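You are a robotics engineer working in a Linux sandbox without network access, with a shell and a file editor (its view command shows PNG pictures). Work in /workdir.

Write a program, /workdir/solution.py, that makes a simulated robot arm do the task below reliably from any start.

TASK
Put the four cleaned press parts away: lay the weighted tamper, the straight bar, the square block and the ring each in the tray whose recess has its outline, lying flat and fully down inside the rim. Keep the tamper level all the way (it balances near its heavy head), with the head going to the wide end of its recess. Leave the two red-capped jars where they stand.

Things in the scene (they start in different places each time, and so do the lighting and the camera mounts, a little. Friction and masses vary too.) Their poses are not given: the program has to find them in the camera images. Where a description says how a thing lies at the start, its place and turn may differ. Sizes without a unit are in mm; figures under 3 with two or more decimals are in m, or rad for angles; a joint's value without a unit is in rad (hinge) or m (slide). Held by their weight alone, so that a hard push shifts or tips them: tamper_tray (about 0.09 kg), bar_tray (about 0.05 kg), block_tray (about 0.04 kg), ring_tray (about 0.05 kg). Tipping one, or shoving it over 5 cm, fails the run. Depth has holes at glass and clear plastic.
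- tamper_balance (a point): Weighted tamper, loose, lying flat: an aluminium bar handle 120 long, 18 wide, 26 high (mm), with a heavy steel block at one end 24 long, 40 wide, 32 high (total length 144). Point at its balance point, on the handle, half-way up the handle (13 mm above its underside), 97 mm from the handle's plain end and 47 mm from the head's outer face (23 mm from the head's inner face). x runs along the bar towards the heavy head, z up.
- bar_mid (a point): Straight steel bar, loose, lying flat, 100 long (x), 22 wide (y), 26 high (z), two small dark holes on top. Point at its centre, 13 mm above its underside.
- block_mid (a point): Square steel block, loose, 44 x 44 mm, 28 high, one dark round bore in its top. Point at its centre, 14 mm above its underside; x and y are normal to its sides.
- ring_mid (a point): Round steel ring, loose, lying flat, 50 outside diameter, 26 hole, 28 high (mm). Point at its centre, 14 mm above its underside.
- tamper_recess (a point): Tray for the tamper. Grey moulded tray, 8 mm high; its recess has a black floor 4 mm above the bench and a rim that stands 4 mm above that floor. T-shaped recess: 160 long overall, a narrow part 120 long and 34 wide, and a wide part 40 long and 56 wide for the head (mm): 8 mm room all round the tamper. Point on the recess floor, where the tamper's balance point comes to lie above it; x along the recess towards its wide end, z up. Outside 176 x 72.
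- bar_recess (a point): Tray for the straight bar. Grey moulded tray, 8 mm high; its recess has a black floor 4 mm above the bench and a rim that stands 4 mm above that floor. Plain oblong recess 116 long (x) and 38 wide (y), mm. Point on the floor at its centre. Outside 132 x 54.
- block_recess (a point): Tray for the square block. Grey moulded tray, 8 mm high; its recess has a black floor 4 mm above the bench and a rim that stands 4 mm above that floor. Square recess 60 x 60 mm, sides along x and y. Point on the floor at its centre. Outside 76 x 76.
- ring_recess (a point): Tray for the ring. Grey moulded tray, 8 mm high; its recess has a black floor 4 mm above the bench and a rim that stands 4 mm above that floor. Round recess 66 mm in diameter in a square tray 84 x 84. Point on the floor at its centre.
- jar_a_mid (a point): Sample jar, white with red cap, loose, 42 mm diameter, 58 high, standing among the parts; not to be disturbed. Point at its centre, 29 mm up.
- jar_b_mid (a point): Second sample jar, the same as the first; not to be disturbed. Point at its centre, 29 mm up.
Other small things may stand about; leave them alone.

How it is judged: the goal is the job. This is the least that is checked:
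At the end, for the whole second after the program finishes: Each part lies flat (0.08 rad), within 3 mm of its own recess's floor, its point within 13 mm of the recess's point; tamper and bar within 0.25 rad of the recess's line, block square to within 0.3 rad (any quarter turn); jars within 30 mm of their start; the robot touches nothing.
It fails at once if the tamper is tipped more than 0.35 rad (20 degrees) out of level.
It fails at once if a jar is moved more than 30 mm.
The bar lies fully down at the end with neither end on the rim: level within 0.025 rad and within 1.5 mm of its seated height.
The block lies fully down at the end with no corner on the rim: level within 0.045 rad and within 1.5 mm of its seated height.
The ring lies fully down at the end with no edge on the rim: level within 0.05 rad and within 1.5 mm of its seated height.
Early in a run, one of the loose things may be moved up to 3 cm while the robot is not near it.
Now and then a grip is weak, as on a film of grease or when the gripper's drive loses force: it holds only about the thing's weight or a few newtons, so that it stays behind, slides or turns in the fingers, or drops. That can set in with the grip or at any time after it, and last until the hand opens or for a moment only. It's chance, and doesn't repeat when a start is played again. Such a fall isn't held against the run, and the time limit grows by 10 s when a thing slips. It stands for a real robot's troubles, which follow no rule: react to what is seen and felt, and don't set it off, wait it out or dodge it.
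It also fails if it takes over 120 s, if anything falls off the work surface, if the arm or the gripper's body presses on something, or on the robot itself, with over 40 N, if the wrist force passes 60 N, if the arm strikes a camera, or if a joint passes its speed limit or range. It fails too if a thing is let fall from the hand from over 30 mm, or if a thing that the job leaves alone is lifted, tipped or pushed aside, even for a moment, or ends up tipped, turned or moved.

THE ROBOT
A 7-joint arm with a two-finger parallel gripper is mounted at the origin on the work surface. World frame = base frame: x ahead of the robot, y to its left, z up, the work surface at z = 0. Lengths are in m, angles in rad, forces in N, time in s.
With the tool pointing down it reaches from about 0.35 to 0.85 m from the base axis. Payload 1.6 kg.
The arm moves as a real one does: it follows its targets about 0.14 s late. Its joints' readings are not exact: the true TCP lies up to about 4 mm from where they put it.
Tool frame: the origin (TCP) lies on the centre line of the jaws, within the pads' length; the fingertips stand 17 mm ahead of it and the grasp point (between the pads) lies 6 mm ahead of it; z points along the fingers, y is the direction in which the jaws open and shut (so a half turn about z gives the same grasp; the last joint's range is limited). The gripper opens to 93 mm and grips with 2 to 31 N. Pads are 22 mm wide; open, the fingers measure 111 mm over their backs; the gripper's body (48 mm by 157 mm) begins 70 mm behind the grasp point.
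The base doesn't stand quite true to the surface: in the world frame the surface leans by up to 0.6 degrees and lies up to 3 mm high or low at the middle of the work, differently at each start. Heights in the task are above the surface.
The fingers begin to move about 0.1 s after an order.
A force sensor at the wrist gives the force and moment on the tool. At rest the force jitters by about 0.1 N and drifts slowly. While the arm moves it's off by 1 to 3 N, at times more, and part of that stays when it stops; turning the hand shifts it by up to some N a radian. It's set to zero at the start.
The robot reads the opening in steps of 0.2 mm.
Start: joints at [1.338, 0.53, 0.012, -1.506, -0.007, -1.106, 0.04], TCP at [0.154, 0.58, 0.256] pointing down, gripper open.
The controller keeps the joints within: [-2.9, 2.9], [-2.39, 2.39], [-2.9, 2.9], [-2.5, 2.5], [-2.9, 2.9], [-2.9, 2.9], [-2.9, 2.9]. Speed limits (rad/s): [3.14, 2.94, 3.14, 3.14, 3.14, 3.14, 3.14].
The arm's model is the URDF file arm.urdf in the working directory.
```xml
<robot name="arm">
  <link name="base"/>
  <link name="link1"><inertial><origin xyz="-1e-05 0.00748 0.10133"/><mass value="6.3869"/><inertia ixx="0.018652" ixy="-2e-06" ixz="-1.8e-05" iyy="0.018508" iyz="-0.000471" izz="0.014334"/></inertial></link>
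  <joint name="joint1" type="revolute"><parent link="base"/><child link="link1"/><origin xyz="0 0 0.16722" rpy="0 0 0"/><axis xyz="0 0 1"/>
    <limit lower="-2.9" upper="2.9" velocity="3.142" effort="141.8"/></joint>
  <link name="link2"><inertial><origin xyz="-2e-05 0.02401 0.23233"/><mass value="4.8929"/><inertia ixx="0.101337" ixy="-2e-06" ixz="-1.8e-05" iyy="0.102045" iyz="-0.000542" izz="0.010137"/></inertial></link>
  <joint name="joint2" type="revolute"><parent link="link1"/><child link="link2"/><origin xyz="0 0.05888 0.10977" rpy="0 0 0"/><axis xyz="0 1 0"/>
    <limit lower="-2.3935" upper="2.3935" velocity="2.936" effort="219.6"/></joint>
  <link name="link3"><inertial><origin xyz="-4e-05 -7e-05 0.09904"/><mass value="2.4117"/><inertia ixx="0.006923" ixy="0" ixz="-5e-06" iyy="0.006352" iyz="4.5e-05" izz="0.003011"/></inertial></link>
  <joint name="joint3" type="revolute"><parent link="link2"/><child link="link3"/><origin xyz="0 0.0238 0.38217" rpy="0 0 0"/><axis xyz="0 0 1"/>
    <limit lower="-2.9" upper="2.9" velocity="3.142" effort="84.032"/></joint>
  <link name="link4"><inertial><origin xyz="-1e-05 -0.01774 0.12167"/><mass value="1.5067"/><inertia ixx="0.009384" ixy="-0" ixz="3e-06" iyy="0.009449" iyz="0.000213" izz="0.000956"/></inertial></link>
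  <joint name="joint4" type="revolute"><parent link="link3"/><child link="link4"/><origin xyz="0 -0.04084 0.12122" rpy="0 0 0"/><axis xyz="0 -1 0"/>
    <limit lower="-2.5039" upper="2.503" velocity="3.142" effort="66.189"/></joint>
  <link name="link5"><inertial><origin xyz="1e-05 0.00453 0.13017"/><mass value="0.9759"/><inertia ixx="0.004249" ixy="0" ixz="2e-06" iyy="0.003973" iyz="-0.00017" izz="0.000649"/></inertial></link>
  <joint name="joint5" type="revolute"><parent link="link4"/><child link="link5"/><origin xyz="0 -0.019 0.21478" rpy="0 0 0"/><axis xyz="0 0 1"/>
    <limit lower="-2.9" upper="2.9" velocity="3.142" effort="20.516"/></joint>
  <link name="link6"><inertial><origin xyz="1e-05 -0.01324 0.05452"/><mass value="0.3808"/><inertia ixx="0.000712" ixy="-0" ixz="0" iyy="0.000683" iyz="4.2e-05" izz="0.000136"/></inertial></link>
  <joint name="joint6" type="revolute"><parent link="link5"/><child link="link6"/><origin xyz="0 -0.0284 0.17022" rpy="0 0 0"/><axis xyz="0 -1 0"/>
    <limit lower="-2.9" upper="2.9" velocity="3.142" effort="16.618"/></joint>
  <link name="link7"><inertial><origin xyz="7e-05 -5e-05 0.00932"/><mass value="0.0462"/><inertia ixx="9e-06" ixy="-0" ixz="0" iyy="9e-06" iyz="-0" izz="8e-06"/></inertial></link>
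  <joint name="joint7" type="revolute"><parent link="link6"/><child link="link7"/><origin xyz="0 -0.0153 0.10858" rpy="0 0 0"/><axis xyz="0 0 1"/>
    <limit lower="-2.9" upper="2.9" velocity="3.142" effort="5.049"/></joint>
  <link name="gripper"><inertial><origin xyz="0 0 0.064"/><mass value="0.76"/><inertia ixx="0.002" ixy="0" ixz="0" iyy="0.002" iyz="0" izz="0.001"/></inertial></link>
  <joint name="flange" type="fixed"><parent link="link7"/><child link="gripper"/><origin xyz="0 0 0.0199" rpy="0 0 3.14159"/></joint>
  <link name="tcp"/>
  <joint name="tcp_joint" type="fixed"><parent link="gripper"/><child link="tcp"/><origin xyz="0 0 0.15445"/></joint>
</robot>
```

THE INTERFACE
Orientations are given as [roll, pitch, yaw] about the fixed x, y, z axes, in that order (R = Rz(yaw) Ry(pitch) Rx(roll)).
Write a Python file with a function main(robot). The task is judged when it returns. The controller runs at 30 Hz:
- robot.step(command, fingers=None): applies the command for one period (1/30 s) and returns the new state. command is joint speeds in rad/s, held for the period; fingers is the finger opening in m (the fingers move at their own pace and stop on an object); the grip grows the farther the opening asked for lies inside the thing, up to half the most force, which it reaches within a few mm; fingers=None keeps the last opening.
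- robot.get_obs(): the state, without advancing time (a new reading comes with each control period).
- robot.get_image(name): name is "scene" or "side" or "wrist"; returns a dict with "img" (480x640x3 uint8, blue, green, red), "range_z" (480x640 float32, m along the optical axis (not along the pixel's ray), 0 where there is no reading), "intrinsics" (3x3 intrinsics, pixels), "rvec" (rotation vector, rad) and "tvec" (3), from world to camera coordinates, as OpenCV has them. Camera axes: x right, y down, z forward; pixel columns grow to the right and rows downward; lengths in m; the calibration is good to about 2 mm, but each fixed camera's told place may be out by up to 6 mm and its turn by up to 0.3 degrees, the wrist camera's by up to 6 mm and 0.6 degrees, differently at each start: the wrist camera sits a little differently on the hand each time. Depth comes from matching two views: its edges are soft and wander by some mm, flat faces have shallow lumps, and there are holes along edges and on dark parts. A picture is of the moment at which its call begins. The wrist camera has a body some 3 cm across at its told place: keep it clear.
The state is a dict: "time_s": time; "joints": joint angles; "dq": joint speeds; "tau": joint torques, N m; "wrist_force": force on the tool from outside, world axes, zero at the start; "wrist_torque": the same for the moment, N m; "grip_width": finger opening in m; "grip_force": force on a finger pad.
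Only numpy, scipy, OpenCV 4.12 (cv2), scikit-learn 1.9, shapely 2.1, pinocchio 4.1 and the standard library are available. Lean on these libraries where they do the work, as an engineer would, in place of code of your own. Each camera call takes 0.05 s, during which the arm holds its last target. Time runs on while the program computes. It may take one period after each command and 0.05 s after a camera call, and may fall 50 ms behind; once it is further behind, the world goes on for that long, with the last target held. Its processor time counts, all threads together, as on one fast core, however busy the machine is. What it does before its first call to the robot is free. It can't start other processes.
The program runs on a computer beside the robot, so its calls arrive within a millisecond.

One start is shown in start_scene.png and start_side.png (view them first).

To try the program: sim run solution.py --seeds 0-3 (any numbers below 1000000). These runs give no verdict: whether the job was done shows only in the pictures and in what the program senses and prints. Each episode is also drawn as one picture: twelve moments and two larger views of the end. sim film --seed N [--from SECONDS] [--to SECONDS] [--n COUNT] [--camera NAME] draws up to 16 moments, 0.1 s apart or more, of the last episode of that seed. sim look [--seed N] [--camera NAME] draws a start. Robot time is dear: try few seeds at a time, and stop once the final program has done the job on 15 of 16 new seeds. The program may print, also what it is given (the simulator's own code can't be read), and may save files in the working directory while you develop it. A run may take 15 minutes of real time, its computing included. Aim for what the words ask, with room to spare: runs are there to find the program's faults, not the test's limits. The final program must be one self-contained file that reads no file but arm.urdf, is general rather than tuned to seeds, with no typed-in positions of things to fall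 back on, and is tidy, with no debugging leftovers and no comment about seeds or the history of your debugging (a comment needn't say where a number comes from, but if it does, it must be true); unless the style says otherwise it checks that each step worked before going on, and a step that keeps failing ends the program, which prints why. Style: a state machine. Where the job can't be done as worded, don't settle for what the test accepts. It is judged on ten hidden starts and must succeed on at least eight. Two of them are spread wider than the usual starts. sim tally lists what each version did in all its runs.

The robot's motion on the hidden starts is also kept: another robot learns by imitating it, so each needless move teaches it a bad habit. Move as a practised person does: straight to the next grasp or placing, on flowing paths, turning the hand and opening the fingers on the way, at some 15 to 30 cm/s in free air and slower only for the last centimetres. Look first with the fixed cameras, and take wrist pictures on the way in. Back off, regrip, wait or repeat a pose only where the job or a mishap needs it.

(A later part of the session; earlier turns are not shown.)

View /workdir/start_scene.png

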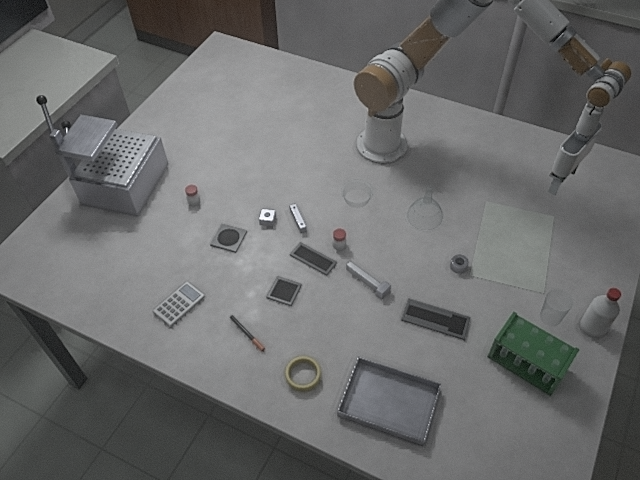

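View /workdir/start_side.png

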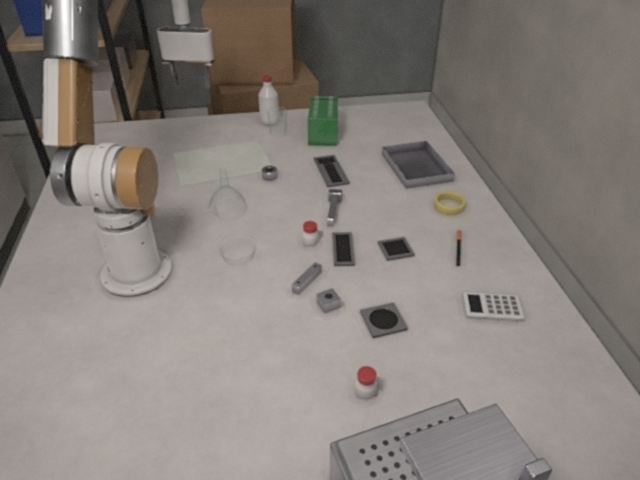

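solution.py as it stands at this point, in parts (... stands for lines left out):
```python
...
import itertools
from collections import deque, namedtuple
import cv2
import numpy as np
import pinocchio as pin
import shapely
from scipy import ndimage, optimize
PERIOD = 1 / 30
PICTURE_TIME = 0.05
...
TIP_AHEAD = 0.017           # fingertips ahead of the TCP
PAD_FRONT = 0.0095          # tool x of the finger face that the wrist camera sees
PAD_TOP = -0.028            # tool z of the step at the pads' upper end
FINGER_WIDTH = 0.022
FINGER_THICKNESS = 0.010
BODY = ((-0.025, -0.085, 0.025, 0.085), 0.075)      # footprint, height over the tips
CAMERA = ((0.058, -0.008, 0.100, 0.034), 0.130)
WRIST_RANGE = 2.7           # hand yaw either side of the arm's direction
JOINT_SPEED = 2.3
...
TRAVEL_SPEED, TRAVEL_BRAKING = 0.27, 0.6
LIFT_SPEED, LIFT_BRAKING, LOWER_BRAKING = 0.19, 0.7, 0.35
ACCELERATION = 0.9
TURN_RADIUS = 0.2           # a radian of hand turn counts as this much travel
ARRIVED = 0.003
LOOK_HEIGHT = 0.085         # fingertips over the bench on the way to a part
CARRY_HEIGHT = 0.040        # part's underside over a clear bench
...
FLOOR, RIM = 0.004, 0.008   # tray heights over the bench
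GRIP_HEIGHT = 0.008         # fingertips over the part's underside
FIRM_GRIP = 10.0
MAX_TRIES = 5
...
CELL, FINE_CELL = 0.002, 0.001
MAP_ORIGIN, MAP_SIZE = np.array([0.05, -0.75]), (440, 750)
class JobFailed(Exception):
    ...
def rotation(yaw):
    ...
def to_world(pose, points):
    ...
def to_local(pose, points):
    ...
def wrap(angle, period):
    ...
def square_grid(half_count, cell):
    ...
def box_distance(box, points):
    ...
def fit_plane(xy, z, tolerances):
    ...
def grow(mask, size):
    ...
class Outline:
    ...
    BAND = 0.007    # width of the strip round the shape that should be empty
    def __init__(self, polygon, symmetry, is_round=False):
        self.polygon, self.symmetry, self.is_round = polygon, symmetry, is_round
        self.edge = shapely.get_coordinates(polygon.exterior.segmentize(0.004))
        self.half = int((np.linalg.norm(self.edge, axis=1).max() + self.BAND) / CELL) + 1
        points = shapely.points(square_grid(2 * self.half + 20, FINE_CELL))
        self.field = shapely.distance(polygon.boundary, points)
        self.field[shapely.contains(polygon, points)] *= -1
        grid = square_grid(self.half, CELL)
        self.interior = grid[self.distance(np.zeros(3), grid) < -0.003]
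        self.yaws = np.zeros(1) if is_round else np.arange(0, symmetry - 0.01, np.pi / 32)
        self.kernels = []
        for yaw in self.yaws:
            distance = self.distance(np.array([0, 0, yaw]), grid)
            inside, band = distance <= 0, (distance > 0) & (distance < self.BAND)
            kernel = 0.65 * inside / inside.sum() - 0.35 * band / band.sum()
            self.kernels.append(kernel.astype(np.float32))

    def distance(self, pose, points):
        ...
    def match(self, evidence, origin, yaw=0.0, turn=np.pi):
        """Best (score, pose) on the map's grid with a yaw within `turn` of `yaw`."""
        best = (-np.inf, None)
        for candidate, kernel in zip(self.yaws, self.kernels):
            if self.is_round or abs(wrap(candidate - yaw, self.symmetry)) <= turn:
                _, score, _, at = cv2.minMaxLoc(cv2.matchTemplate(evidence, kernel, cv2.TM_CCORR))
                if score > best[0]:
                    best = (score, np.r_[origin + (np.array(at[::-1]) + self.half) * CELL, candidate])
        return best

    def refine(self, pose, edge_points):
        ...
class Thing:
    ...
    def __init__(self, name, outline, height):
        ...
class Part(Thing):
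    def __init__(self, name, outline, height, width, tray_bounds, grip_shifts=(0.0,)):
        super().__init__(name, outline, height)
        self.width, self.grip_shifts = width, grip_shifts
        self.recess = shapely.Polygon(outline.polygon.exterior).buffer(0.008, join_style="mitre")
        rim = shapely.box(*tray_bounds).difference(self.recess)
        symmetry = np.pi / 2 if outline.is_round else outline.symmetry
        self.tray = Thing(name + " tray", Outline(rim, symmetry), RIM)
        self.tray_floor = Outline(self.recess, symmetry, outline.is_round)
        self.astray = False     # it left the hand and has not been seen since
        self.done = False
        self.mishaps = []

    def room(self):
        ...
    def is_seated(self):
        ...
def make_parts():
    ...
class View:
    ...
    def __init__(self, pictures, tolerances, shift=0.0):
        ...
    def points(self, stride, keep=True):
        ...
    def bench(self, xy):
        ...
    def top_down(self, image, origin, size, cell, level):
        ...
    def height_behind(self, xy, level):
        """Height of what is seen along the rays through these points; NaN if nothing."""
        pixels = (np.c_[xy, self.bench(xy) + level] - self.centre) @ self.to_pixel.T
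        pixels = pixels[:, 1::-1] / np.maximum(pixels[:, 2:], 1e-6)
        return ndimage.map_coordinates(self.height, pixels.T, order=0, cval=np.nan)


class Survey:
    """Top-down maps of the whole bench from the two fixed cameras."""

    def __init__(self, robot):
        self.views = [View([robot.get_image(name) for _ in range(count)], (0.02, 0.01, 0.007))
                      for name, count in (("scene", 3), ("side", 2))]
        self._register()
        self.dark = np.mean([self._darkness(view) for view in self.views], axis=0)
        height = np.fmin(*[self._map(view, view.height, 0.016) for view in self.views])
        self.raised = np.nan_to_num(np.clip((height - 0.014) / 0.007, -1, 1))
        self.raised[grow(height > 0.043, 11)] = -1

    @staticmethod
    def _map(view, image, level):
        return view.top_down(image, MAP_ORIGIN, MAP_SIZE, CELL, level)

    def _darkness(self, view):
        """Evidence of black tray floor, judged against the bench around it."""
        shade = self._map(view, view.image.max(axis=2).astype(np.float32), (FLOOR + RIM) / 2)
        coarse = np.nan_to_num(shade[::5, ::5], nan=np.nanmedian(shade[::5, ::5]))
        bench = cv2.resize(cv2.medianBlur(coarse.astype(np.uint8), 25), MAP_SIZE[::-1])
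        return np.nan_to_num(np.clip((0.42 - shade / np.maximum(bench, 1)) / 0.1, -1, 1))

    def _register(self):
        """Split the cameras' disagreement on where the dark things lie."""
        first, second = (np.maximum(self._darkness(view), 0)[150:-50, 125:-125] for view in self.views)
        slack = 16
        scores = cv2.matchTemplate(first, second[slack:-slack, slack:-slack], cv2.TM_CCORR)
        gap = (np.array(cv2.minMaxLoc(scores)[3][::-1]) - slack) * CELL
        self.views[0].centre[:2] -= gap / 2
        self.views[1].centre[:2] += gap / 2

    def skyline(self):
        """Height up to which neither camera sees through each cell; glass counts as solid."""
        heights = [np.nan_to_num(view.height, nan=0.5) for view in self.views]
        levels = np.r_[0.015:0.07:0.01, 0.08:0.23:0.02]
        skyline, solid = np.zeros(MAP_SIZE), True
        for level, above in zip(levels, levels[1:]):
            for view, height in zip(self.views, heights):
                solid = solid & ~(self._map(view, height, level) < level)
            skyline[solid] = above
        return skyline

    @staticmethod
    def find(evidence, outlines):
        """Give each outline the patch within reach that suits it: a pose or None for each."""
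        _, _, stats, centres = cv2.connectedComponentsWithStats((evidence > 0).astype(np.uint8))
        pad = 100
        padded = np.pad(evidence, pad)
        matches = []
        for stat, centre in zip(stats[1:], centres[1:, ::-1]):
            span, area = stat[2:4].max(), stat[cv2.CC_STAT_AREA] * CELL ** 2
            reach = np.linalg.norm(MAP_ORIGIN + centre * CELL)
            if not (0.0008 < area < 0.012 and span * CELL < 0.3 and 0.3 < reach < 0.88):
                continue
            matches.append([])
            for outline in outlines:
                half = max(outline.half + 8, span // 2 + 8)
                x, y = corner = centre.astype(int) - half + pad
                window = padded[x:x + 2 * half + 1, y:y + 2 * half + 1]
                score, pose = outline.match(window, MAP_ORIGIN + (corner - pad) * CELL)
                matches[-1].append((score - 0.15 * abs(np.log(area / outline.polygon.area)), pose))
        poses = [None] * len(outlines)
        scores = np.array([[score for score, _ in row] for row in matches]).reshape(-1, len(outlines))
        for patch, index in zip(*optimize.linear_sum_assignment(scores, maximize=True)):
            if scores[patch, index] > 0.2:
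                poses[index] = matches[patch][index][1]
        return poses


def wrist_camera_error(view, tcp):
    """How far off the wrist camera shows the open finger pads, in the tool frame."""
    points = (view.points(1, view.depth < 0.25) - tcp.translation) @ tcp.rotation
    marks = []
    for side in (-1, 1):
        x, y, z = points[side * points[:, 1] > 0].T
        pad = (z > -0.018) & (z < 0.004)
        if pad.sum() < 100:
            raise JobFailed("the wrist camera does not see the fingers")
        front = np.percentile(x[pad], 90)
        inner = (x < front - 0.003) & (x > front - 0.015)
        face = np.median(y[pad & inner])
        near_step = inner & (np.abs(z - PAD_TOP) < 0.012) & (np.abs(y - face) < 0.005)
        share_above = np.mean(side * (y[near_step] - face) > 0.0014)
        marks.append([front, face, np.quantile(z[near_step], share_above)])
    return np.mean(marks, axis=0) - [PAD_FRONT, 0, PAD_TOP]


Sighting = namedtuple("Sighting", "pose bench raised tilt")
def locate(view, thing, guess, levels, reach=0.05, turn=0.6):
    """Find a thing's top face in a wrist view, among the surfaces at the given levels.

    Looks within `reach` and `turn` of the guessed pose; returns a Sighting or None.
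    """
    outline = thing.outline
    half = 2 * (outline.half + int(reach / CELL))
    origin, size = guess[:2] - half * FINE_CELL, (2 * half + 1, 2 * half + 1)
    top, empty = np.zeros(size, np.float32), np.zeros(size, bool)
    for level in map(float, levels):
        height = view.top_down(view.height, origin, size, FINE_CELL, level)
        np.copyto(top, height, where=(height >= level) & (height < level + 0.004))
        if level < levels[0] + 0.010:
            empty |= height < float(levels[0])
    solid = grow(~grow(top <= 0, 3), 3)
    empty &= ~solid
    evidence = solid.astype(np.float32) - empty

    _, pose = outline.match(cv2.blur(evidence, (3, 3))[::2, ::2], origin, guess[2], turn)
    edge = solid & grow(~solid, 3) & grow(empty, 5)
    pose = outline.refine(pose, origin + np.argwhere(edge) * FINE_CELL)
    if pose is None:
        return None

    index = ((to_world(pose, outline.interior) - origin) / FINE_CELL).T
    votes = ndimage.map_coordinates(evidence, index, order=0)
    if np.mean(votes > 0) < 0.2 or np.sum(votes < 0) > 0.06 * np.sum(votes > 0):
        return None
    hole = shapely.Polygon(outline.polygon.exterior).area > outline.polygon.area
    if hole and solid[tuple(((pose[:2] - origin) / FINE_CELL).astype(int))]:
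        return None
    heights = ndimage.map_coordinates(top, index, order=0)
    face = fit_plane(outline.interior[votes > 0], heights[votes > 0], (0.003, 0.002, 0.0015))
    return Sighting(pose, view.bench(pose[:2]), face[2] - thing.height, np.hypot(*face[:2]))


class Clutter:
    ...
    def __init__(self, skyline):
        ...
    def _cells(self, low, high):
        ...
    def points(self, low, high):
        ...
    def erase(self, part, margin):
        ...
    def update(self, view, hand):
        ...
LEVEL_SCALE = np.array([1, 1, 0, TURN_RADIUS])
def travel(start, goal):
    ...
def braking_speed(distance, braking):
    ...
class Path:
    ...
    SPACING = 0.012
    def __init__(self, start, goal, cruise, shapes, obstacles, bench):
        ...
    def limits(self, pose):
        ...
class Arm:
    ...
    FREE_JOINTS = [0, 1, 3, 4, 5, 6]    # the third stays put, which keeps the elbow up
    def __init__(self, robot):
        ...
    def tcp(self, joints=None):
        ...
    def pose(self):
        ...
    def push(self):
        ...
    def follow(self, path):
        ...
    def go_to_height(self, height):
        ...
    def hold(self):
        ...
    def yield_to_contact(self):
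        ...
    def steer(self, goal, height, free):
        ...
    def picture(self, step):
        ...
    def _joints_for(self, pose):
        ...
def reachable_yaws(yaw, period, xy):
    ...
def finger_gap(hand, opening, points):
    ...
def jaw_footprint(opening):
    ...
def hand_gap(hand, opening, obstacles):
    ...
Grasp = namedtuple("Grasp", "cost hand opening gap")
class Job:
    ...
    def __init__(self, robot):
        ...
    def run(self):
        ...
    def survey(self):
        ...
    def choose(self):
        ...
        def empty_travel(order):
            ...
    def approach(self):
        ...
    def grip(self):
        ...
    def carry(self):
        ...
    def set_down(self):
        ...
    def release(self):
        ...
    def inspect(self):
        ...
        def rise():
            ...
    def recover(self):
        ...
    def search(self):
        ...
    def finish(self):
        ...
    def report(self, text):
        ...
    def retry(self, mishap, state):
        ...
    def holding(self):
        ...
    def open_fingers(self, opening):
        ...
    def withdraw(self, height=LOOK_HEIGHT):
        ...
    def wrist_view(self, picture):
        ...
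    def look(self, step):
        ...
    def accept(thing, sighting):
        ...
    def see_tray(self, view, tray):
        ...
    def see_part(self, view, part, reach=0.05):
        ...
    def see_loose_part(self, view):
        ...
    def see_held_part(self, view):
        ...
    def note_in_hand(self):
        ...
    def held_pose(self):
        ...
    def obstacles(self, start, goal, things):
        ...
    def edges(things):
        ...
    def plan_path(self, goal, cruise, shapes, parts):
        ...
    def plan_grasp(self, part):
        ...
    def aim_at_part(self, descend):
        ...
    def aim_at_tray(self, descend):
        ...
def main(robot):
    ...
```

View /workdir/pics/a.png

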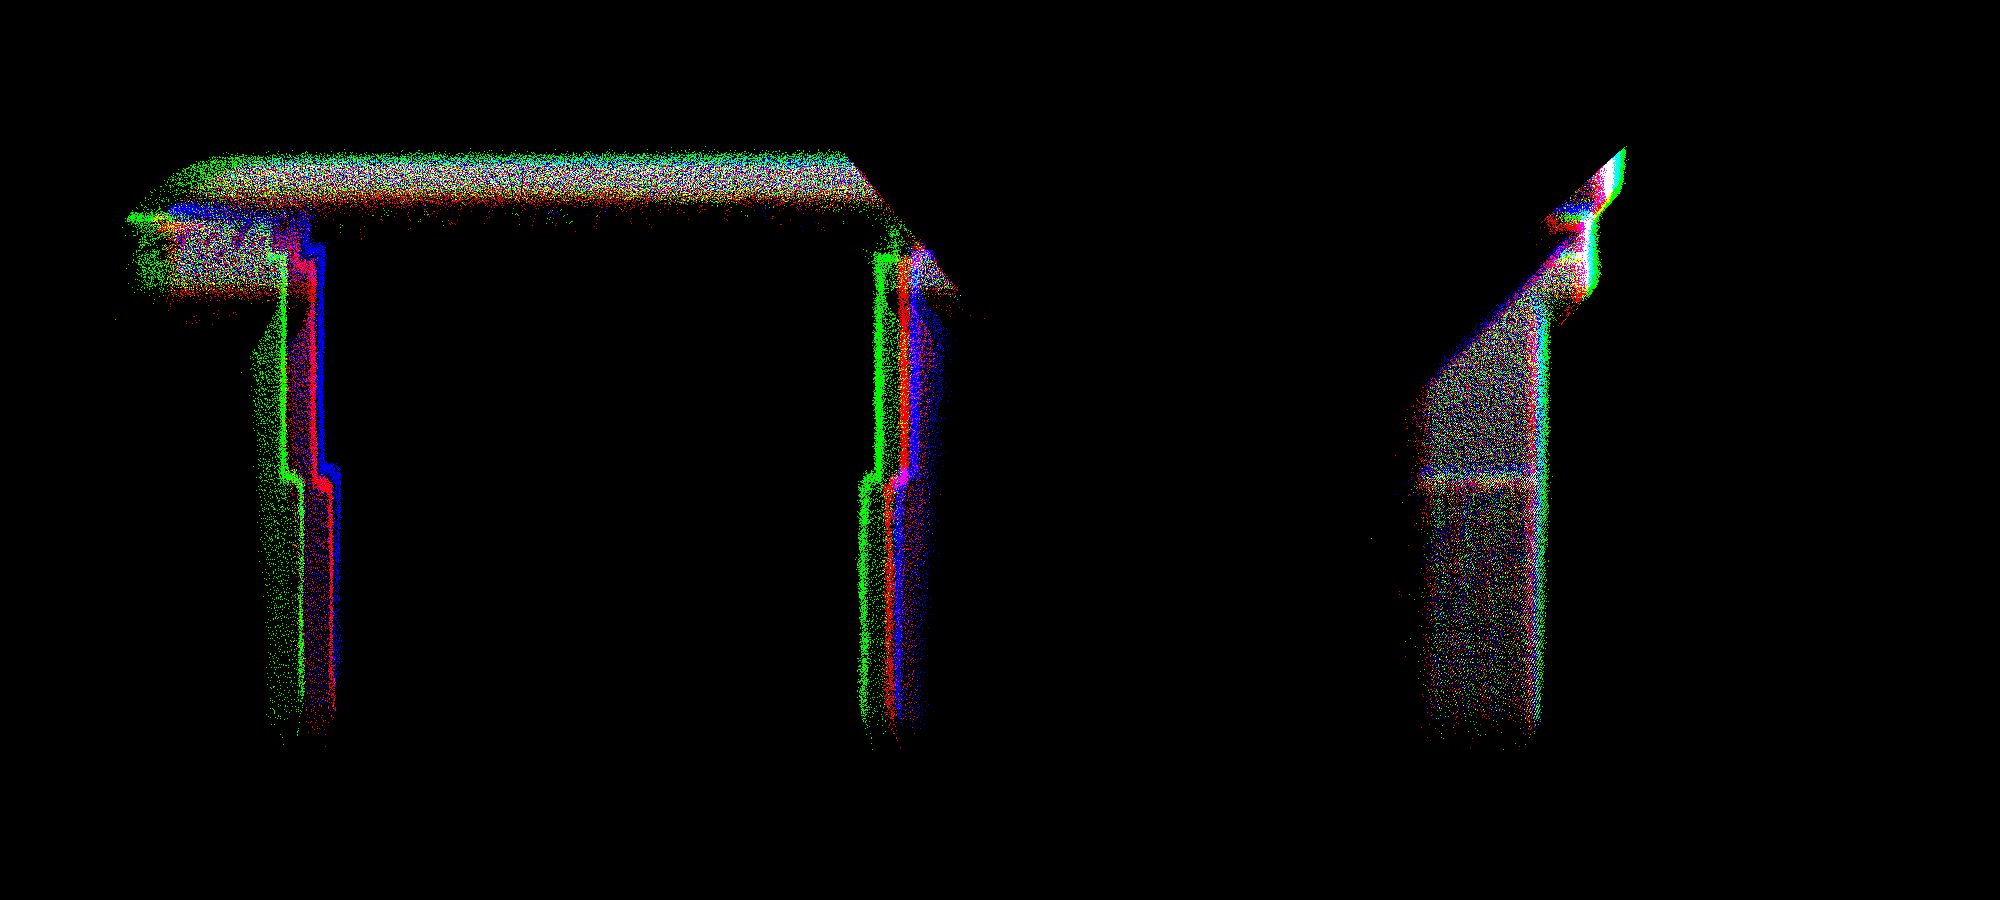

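```bash
cd /workdir; cat > dev/t2.py <<'E'
import os;os.environ['OPENBLAS_NUM_THREADS']='1'
import pickle,numpy as np,cv2,sys,time
sys.path.insert(0,'.');import solution as S
np.set_printoptions(precision=2,suppress=True,linewidth=170);cv2.setNumThreads(1)
class R:
    def __init__(s,d):s.d=d;s.i=0
    def get_image(s,n):s.i+=1;return s.d[n][s.i%len(s.d[n])]
out=[]
for s in (1,8,10,7):
    sv=S.Survey(R(pickle.load(open(f'data/start{s}.pkl','rb'))));r=[]
    for view in sv.views:
        shade = sv._map(view, view.image.max(axis=2).astype(np.float32), .006)
        coarse = np.nan_to_num(shade[::5, ::5], nan=np.nanmedian(shade[::5, ::5]))
        bench = cv2.resize(cv2.medianBlur(coarse.astype(np.uint8), 25), S.MAP_SIZE[::-1]);r.append(shade/np.maximum(bench,1))
    r.append(np.fmin(*[sv._map(view, view.height, 0.016) for view in sv.views])/.05)
    out.append(np.hstack([cv2.applyColorMap((np.nan_to_num(x).clip(0,1)*255).astype('u1'),cv2.COLORMAP_TURBO) for x in r]))
cv2.imwrite('pics/a.png',np.vstack(out))
E
python3 dev/t2.py
```

View /workdir/pics/a.png

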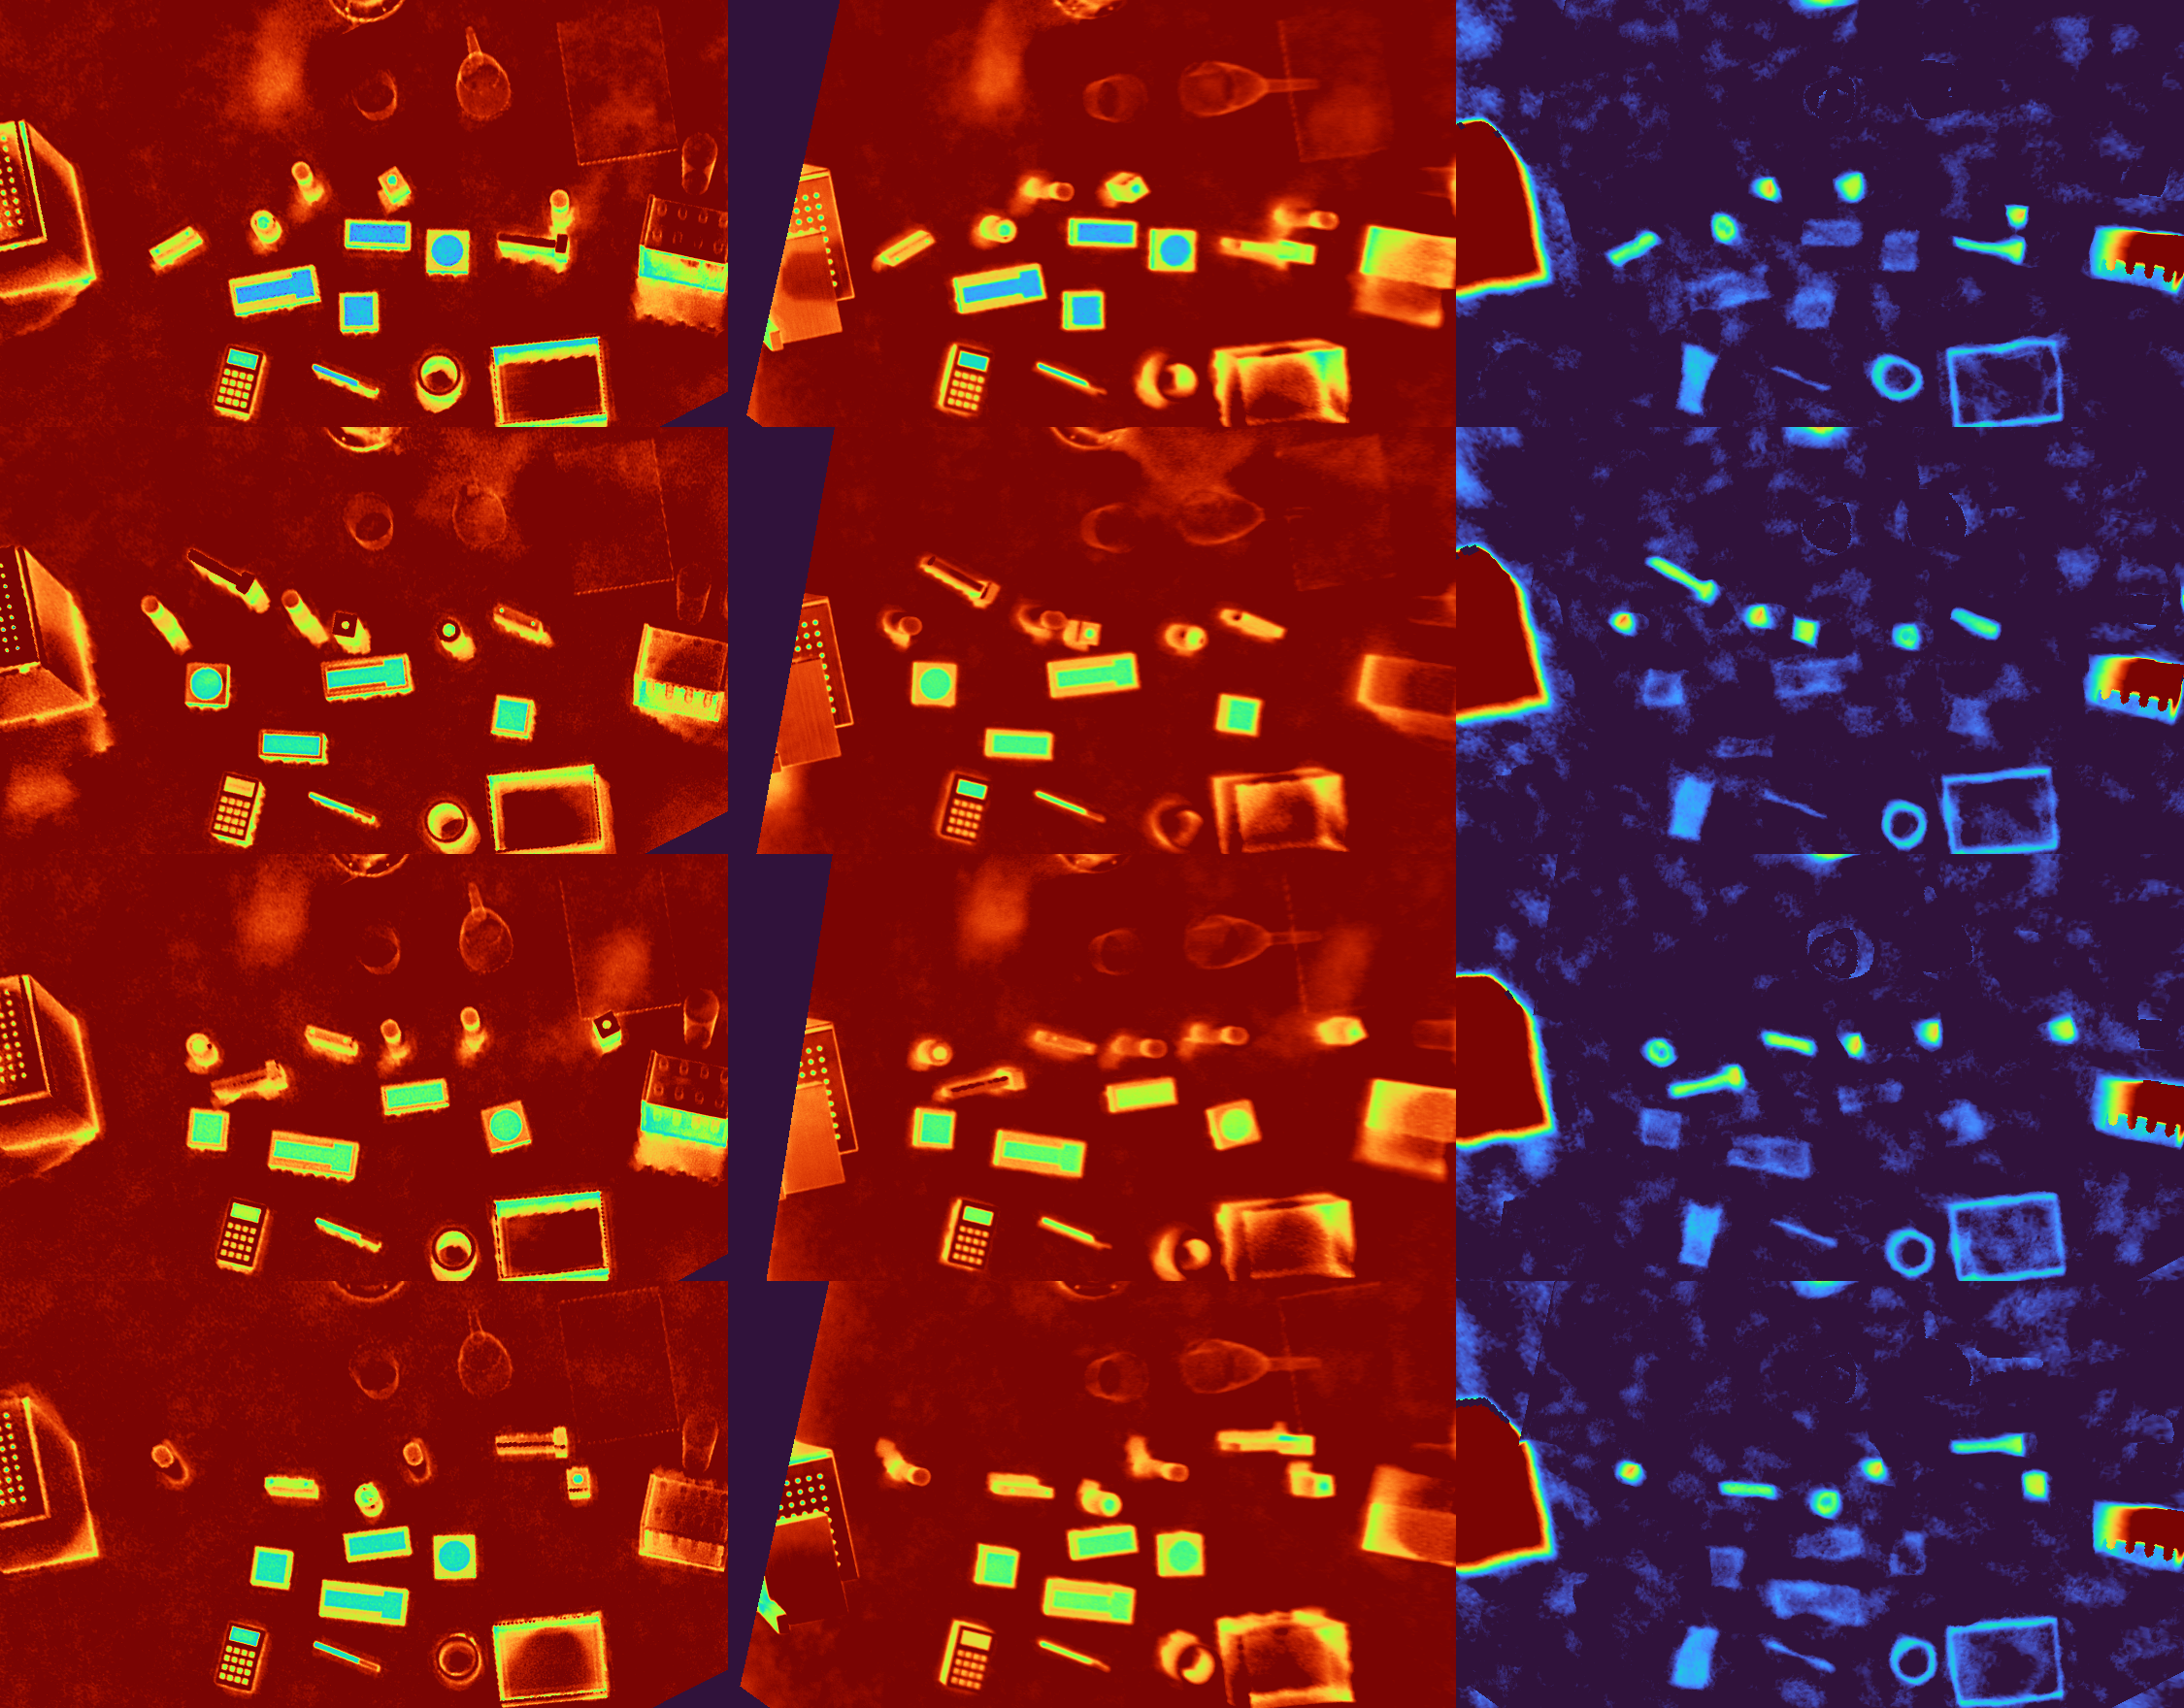

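```bash
cd /workdir; python3 - <<'E'
s=open('solution.py').read()
a=s.index('class Survey:');b=s.index('def wrist_camera_error')
s=s[:a]+'''class Survey:
    """Top-down evidence maps of the whole bench from the two fixed cameras."""

    def __init__(self, robot):
        self.views = [View([robot.get_image(name) for _ in range(count)], (0.02, 0.01, 0.007))
                      for name, count in (("scene", 3), ("side", 2))]
        shade = cv2.blur(self._register(*map(self._shade, self.views)), (2, 2))
        # A tray's floor is what comes close to the darkest broad patch nearby.
        darkest = cv2.dilate(cv2.blur(shade, (9, 9)), np.ones((31, 31), np.uint8))
        self.dark = np.clip((shade / np.maximum(darkest, 0.3) - 0.76) / 0.15, -1, 1)
        height = self._height(0.016)
        self.dark[height > 0.016] = -1
        self.raised = np.nan_to_num(np.clip((height - 0.013) / 0.007, -1, 1))
        self.raised[grow(self._height(0.042) > 0.038, 13)] = -1

    @staticmethod
    def _map(view, image, level):
        return view.top_down(image, MAP_ORIGIN, MAP_SIZE, CELL, level)

    def _height(self, level):
        return np.fmin(*[self._map(view, view.height, level) for view in self.views])

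    def _shade(self, view):
        """How much darker each cell is than the bench around it, from 0 to 1."""
        grey = cv2.cvtColor(view.image, cv2.COLOR_BGR2GRAY).astype(np.float32)
        grey = self._map(view, grey, (FLOOR + RIM) / 2)
        coarse = np.nan_to_num(grey[::5, ::5], nan=np.nanmedian(grey[::5, ::5]))
        bench = cv2.resize(cv2.medianBlur(coarse.astype(np.uint8), 29), MAP_SIZE[::-1])
        return np.fmax(1 - grey / np.maximum(bench, 1), 0)

    def _register(self, first, second):
        """Move each camera by half their disagreement; returns the merged shade map."""
        slack, middle = 16, np.s_[150:-50, 125:-125]
        scores = cv2.matchTemplate(first[middle] ** 2, second[middle][slack:-slack, slack:-slack] ** 2, cv2.TM_CCORR)
        gap = np.array(cv2.minMaxLoc(scores)[3][::-1]) - slack
        shifts = (gap // 2 - gap, gap // 2)
        for view, shift in zip(self.views, shifts):
            view.centre[:2] += shift * CELL
        return (np.roll(first, shifts[0], (0, 1)) + np.roll(second, shifts[1], (0, 1))) / 2

    def skyline(self):
        """Height up to which neither camera sees through each cell; glass counts as solid."""
        heights = [np.nan_to_num(view.height, nan=0.5) for view in self.views]
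        levels = np.r_[0.015:0.07:0.01, 0.08:0.23:0.02].tolist()
        size = (MAP_SIZE[0] // 2, MAP_SIZE[1] // 2)
        skyline, solid = np.zeros(size), True
        for level, above in zip(levels, levels[1:]):
            for view, height in zip(self.views, heights):
                solid = solid & ~(view.top_down(height, MAP_ORIGIN, size, 2 * CELL, level) < level)
            skyline[solid] = above
        return cv2.resize(skyline, MAP_SIZE[::-1], interpolation=cv2.INTER_NEAREST)

    @staticmethod
    def find(evidence, outlines):
        """Give each outline the patch within reach that suits it: a pose or None for each."""
        patches, _ = cv2.findContours((evidence > 0).astype(np.uint8), cv2.RETR_EXTERNAL, cv2.CHAIN_APPROX_NONE)
        pad = 100
        padded = np.pad(evidence, pad)
        scores, matches = np.zeros((len(patches), len(outlines))), {}
        for i, patch in enumerate(patches):
            cells, area = patch[:, 0, ::-1], cv2.contourArea(patch) * CELL ** 2
            centre, span = cells.mean(axis=0), np.ptp(cells, axis=0).max()
            if span * CELL > 0.3 or not 0.3 < np.linalg.norm(MAP_ORIGIN + centre * CELL) < 0.88:
                continue
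            for j, outline in enumerate(outlines):
                ratio = area / outline.filled.area
                if not 0.45 < ratio < 2.5:
                    continue
                axis = np.linalg.eigh(np.cov(cells.T))[1][:, 1]
                half = max(outline.half + 4, span // 2 + 8)
                x, y = corner = centre.astype(int) - half + pad
                score, matches[i, j] = outline.match(
                    padded[x - 12:x + 2 * half + 13, y - 12:y + 2 * half + 13], MAP_ORIGIN + (corner - 12 - pad) * CELL,
                    np.arctan2(axis[1], axis[0]), 0.15 if outline.symmetry >= np.pi else np.pi)
                scores[i, j] = max(score - 0.15 * abs(np.log(ratio)), 0)
        poses = [None] * len(outlines)
        for i, j in zip(*optimize.linear_sum_assignment(scores, maximize=True)):
            if scores[i, j] > 0.2:
                poses[j] = matches[i, j]
        return poses


'''+s[b:]
s=s.replace('''half = max(outline.half + 4, span // 2 + 8)''','half = max(outline.half + 16, span // 2 + 8)').replace('padded[x - 12:x + 2 * half + 13, y - 12:y + 2 * half + 13], MAP_ORIGIN + (corner - 12 - pad)','padded[x:x + 2 * half + 1, y:y + 2 * half + 1], MAP_ORIGIN + (corner - pad)')
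s=s.replace('abs(wrap(candidate - yaw, self.symmetry)) <= turn','abs(wrap(candidate - yaw, min(self.symmetry, np.pi))) <= turn').replace("with a yaw within `turn` of `yaw`.","that lies within `turn` of the line `yaw`.")
s=s.replace("        self.edge = shapely","        self.filled = shapely.Polygon(polygon.exterior)\n        self.edge = shapely")
s=s.replace("shapely.Polygon(outline.polygon.exterior).buffer","outline.filled.buffer")
s=s.replace('''    hole = shapely.Polygon(outline.polygon.exterior).area > outline.polygon.area
    if hole and''','''    if outline.polygon.interiors and''')
open('solution.py','w').write(s)
E
python3 dev/t1.py
```

View /workdir/pics/a.png

```text
    [0.665 0.671 0.596 0.38 ] swap 0.26 0.53 clutter [0.068 0.116 0.178 0.073]
    [0.877 0.877 0.819 0.836] swap 0.71 0.71 clutter [0.28  0.349 0.318 0.304]
0 [0.182 0.276 0.036]
    [0.573 0.655 0.661 0.518] swap 0.44 0.66 clutter [0.    0.    0.057 0.   ]
    [0.865 0.839 0.849 0.881] swap 0.73 0.74 clutter [0.312 0.436 0.284 0.292]
1 [0.087 0.306 0.059]
    [0.676 0.62  0.698 0.461] swap 0.5 0.64 clutter [0.    0.324 0.175 0.   ]
    [0.821 0.847 0.83  0.881] swap 0.71 0.74 clutter [0.147 0.183 0.264 0.239]
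2 [0.086 0.258 0.057]
    [0.532 0.652 0.739 0.418] swap 0.55 0.51 clutter [0. 0. 0. 0.]
    [0.787 0.826 0.797 0.826] swap 0.72 0.72 clutter [0.098 0.237 0.236 0.233]
3 [0.091 0.285 0.05 ]
    [0.638 0.664 0.725 0.518] swap 0.53 0.61 clutter [0.    0.141 0.    0.   ]
    [0.837 0.853 0.885 0.89 ] swap 0.74 0.75 clutter [0. 0. 0. 0.]
4 [0.096 0.285 0.045]
    [0.645 0.65  0.599 0.447] swap 0.32 0.55 clutter [0.115 0.223 0.    0.   ]
    [0.871 0.88  0.863 0.873] swap 0.73 0.73 clutter [0.25  0.346 0.396 0.359]
5 [0.085 0.301 0.076]
    [0.654 0.765 0.668 0.509] swap 0.4 0.58 clutter [0.    0.024 0.155 0.052]
    [0.829 0.86  0.875 0.892] swap 0.73 0.74 clutter [0.226 0.334 0.263 0.261]
6 [0.163 0.515 0.066]
    [0.578 0.686 0.754 0.51 ] swap 0.51 0.62 clutter [0. 0. 0. 0.]
    [0.815 0.779 0.756 0.814] swap 0.66 0.71 clutter [0.222 0.25  0.166 0.142]
7 [0.136 0.362 0.061]
    [0.736 0.553 0.731 0.404] swap 0.41 0.57 clutter [0. 0. 0. 0.]
    [0.875 0.847 0.875 0.88 ] swap 0.73 0.75 clutter [0.236 0.338 0.263 0.233]
8 [0.125 0.358 0.087]
    [0.648 0.59  0.703 0.604] swap 0.51 0.61 clutter [0. 0. 0. 0.]
    [0.86  0.864 0.874 0.882] swap 0.72 0.74 clutter [0.167 0.324 0.36  0.326]
9 [0.132 0.346 0.092]
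    [0.646 0.751 0.689 0.541] swap 0.46 0.56 clutter [0.    0.327 0.07  0.   ]
    [0.833 0.855 0.894 0.885] swap 0.74 0.73 clutter [0. 0. 0. 0.]
10 [0.119 0.387 0.088]
    [0.625 0.529 0.648 0.521] swap 0.41 0.52 clutter [0.017 0.082 0.127 0.049]
    [0.883 0.804 0.864 0.904] swap 0.73 0.75 clutter [0.    0.    0.025 0.041]
11 [0.093 0.274 0.063]
    [0.648 0.59  0.703 0.604] swap 0.51 0.61 clutter [0. 0. 0. 0.]
    [0.86  0.864 0.874 0.882] swap 0.72 0.74 clutter [0.167 0.324 0.36  0.326]
tamper [ 448.     114.    1767.146]
   5 [ 459.85   110.369 1804.818] [ 2.109  0.168 19.836] [0.008 0.114]
   6 [ 458.837  110.071 1802.236] [ 2.975  0.002 14.689] [0.008 0.127]
bar [ 464.     408.    1963.495]
   1 [ 458.988  430.676 1984.728] [ 1.443 -0.264 17.074] [0.008 0.048]
   2 [ 458.943  429.243 1994.088] [ 1.856 -0.166  4.413] [0.01  0.061]
   3 [ 459.081  429.178 1995.642] [ 1.983 -0.153  3.868] [0.008 0.058]
   4 [ 458.623  429.694 1982.339] [2.625 0.04  4.95 ] [0.009 0.05 ]
block [444.    240.    981.748]
   2 [ 458.262  241.733 1016.813] [ 0.116  0.527 23.485] [0.009 0.019]
   3 [ 457.759  241.36  1037.74 ] [0.321 0.332 8.828] [0.01  0.017]
   4 [ 457.622  241.242 1013.253] [1.356 0.204 2.948] [0.008 0.018]
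   5 [ 457.222  240.48  1017.892] [2.664 0.201 1.612] [0.009 0.017]
ring [ 480. -232.    0.]
   7 [ 491.456 -237.816    0.   ] [3.441 0.143 1.506] [0.009 0.018]
   8 [ 490.755 -237.784    0.   ] [3.563 0.149 2.766] [0.007 0.015]
   9 [ 490.85  -237.929    0.   ] [3.641 0.183 0.753] [0.008 0.021]
   10 [ 490.427 -238.459    0.   ] [3.715 0.138 2.022] [0.009 0.018]
   11 [ 480.055 -240.003    0.   ] [3.681 0.149 0.313] [0.01  0.031]
tamper tray [ 626.    -256.    1668.971]
   7 [ 636.606 -259.577 1688.846] [3.942 0.188 1.822] [0.011 0.092]
   8 [ 636.351 -259.645 1684.389] [4.053 0.116 2.281] [0.008 0.074]
   9 [ 636.261 -259.764 1693.527] [4.143 0.014 2.075] [0.009 0.073]
   12 [ 636.293 -259.951 1689.504] [ 4.152  0.257 10.431] [0.006 0.073]
   13 [ 636.13  -259.819 1693.403] [3.873 0.111 1.324] [0.01  0.091]
   14 [ 635.835 -260.021 1689.823] [3.113 0.133 2.915] [0.01  0.071]
bar tray [ 652.     -78.    1767.146]
   6 [ 663.098  -81.702 1742.456] [ 3.534  0.402 20.17 ] [0.007 0.034]
   14 [ 661.429  -81.918 1744.569] [ 3.087 -0.921 17.733] [0.01  0.035]
block tray [ 606.     294.    1276.272]
   2 [ 616.266  290.924 1330.974] [0.422 0.399 3.322] [0.01  0.026]
   3 [ 615.91   291.106 1316.199] [0.666 0.286 1.441] [0.006 0.03 ]
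   4 [ 615.563  291.209 1316.616] [1.924 0.091 1.149] [0.009 0.031]
ring tray [616.  96.   0.]
   5 [628.062  93.919 184.877] [2.539 0.199 1.622] [0.009 0.033]
   6 [626.686  93.918 180.797] [ 3.587 -0.17   6.514] [0.01  0.033]
```

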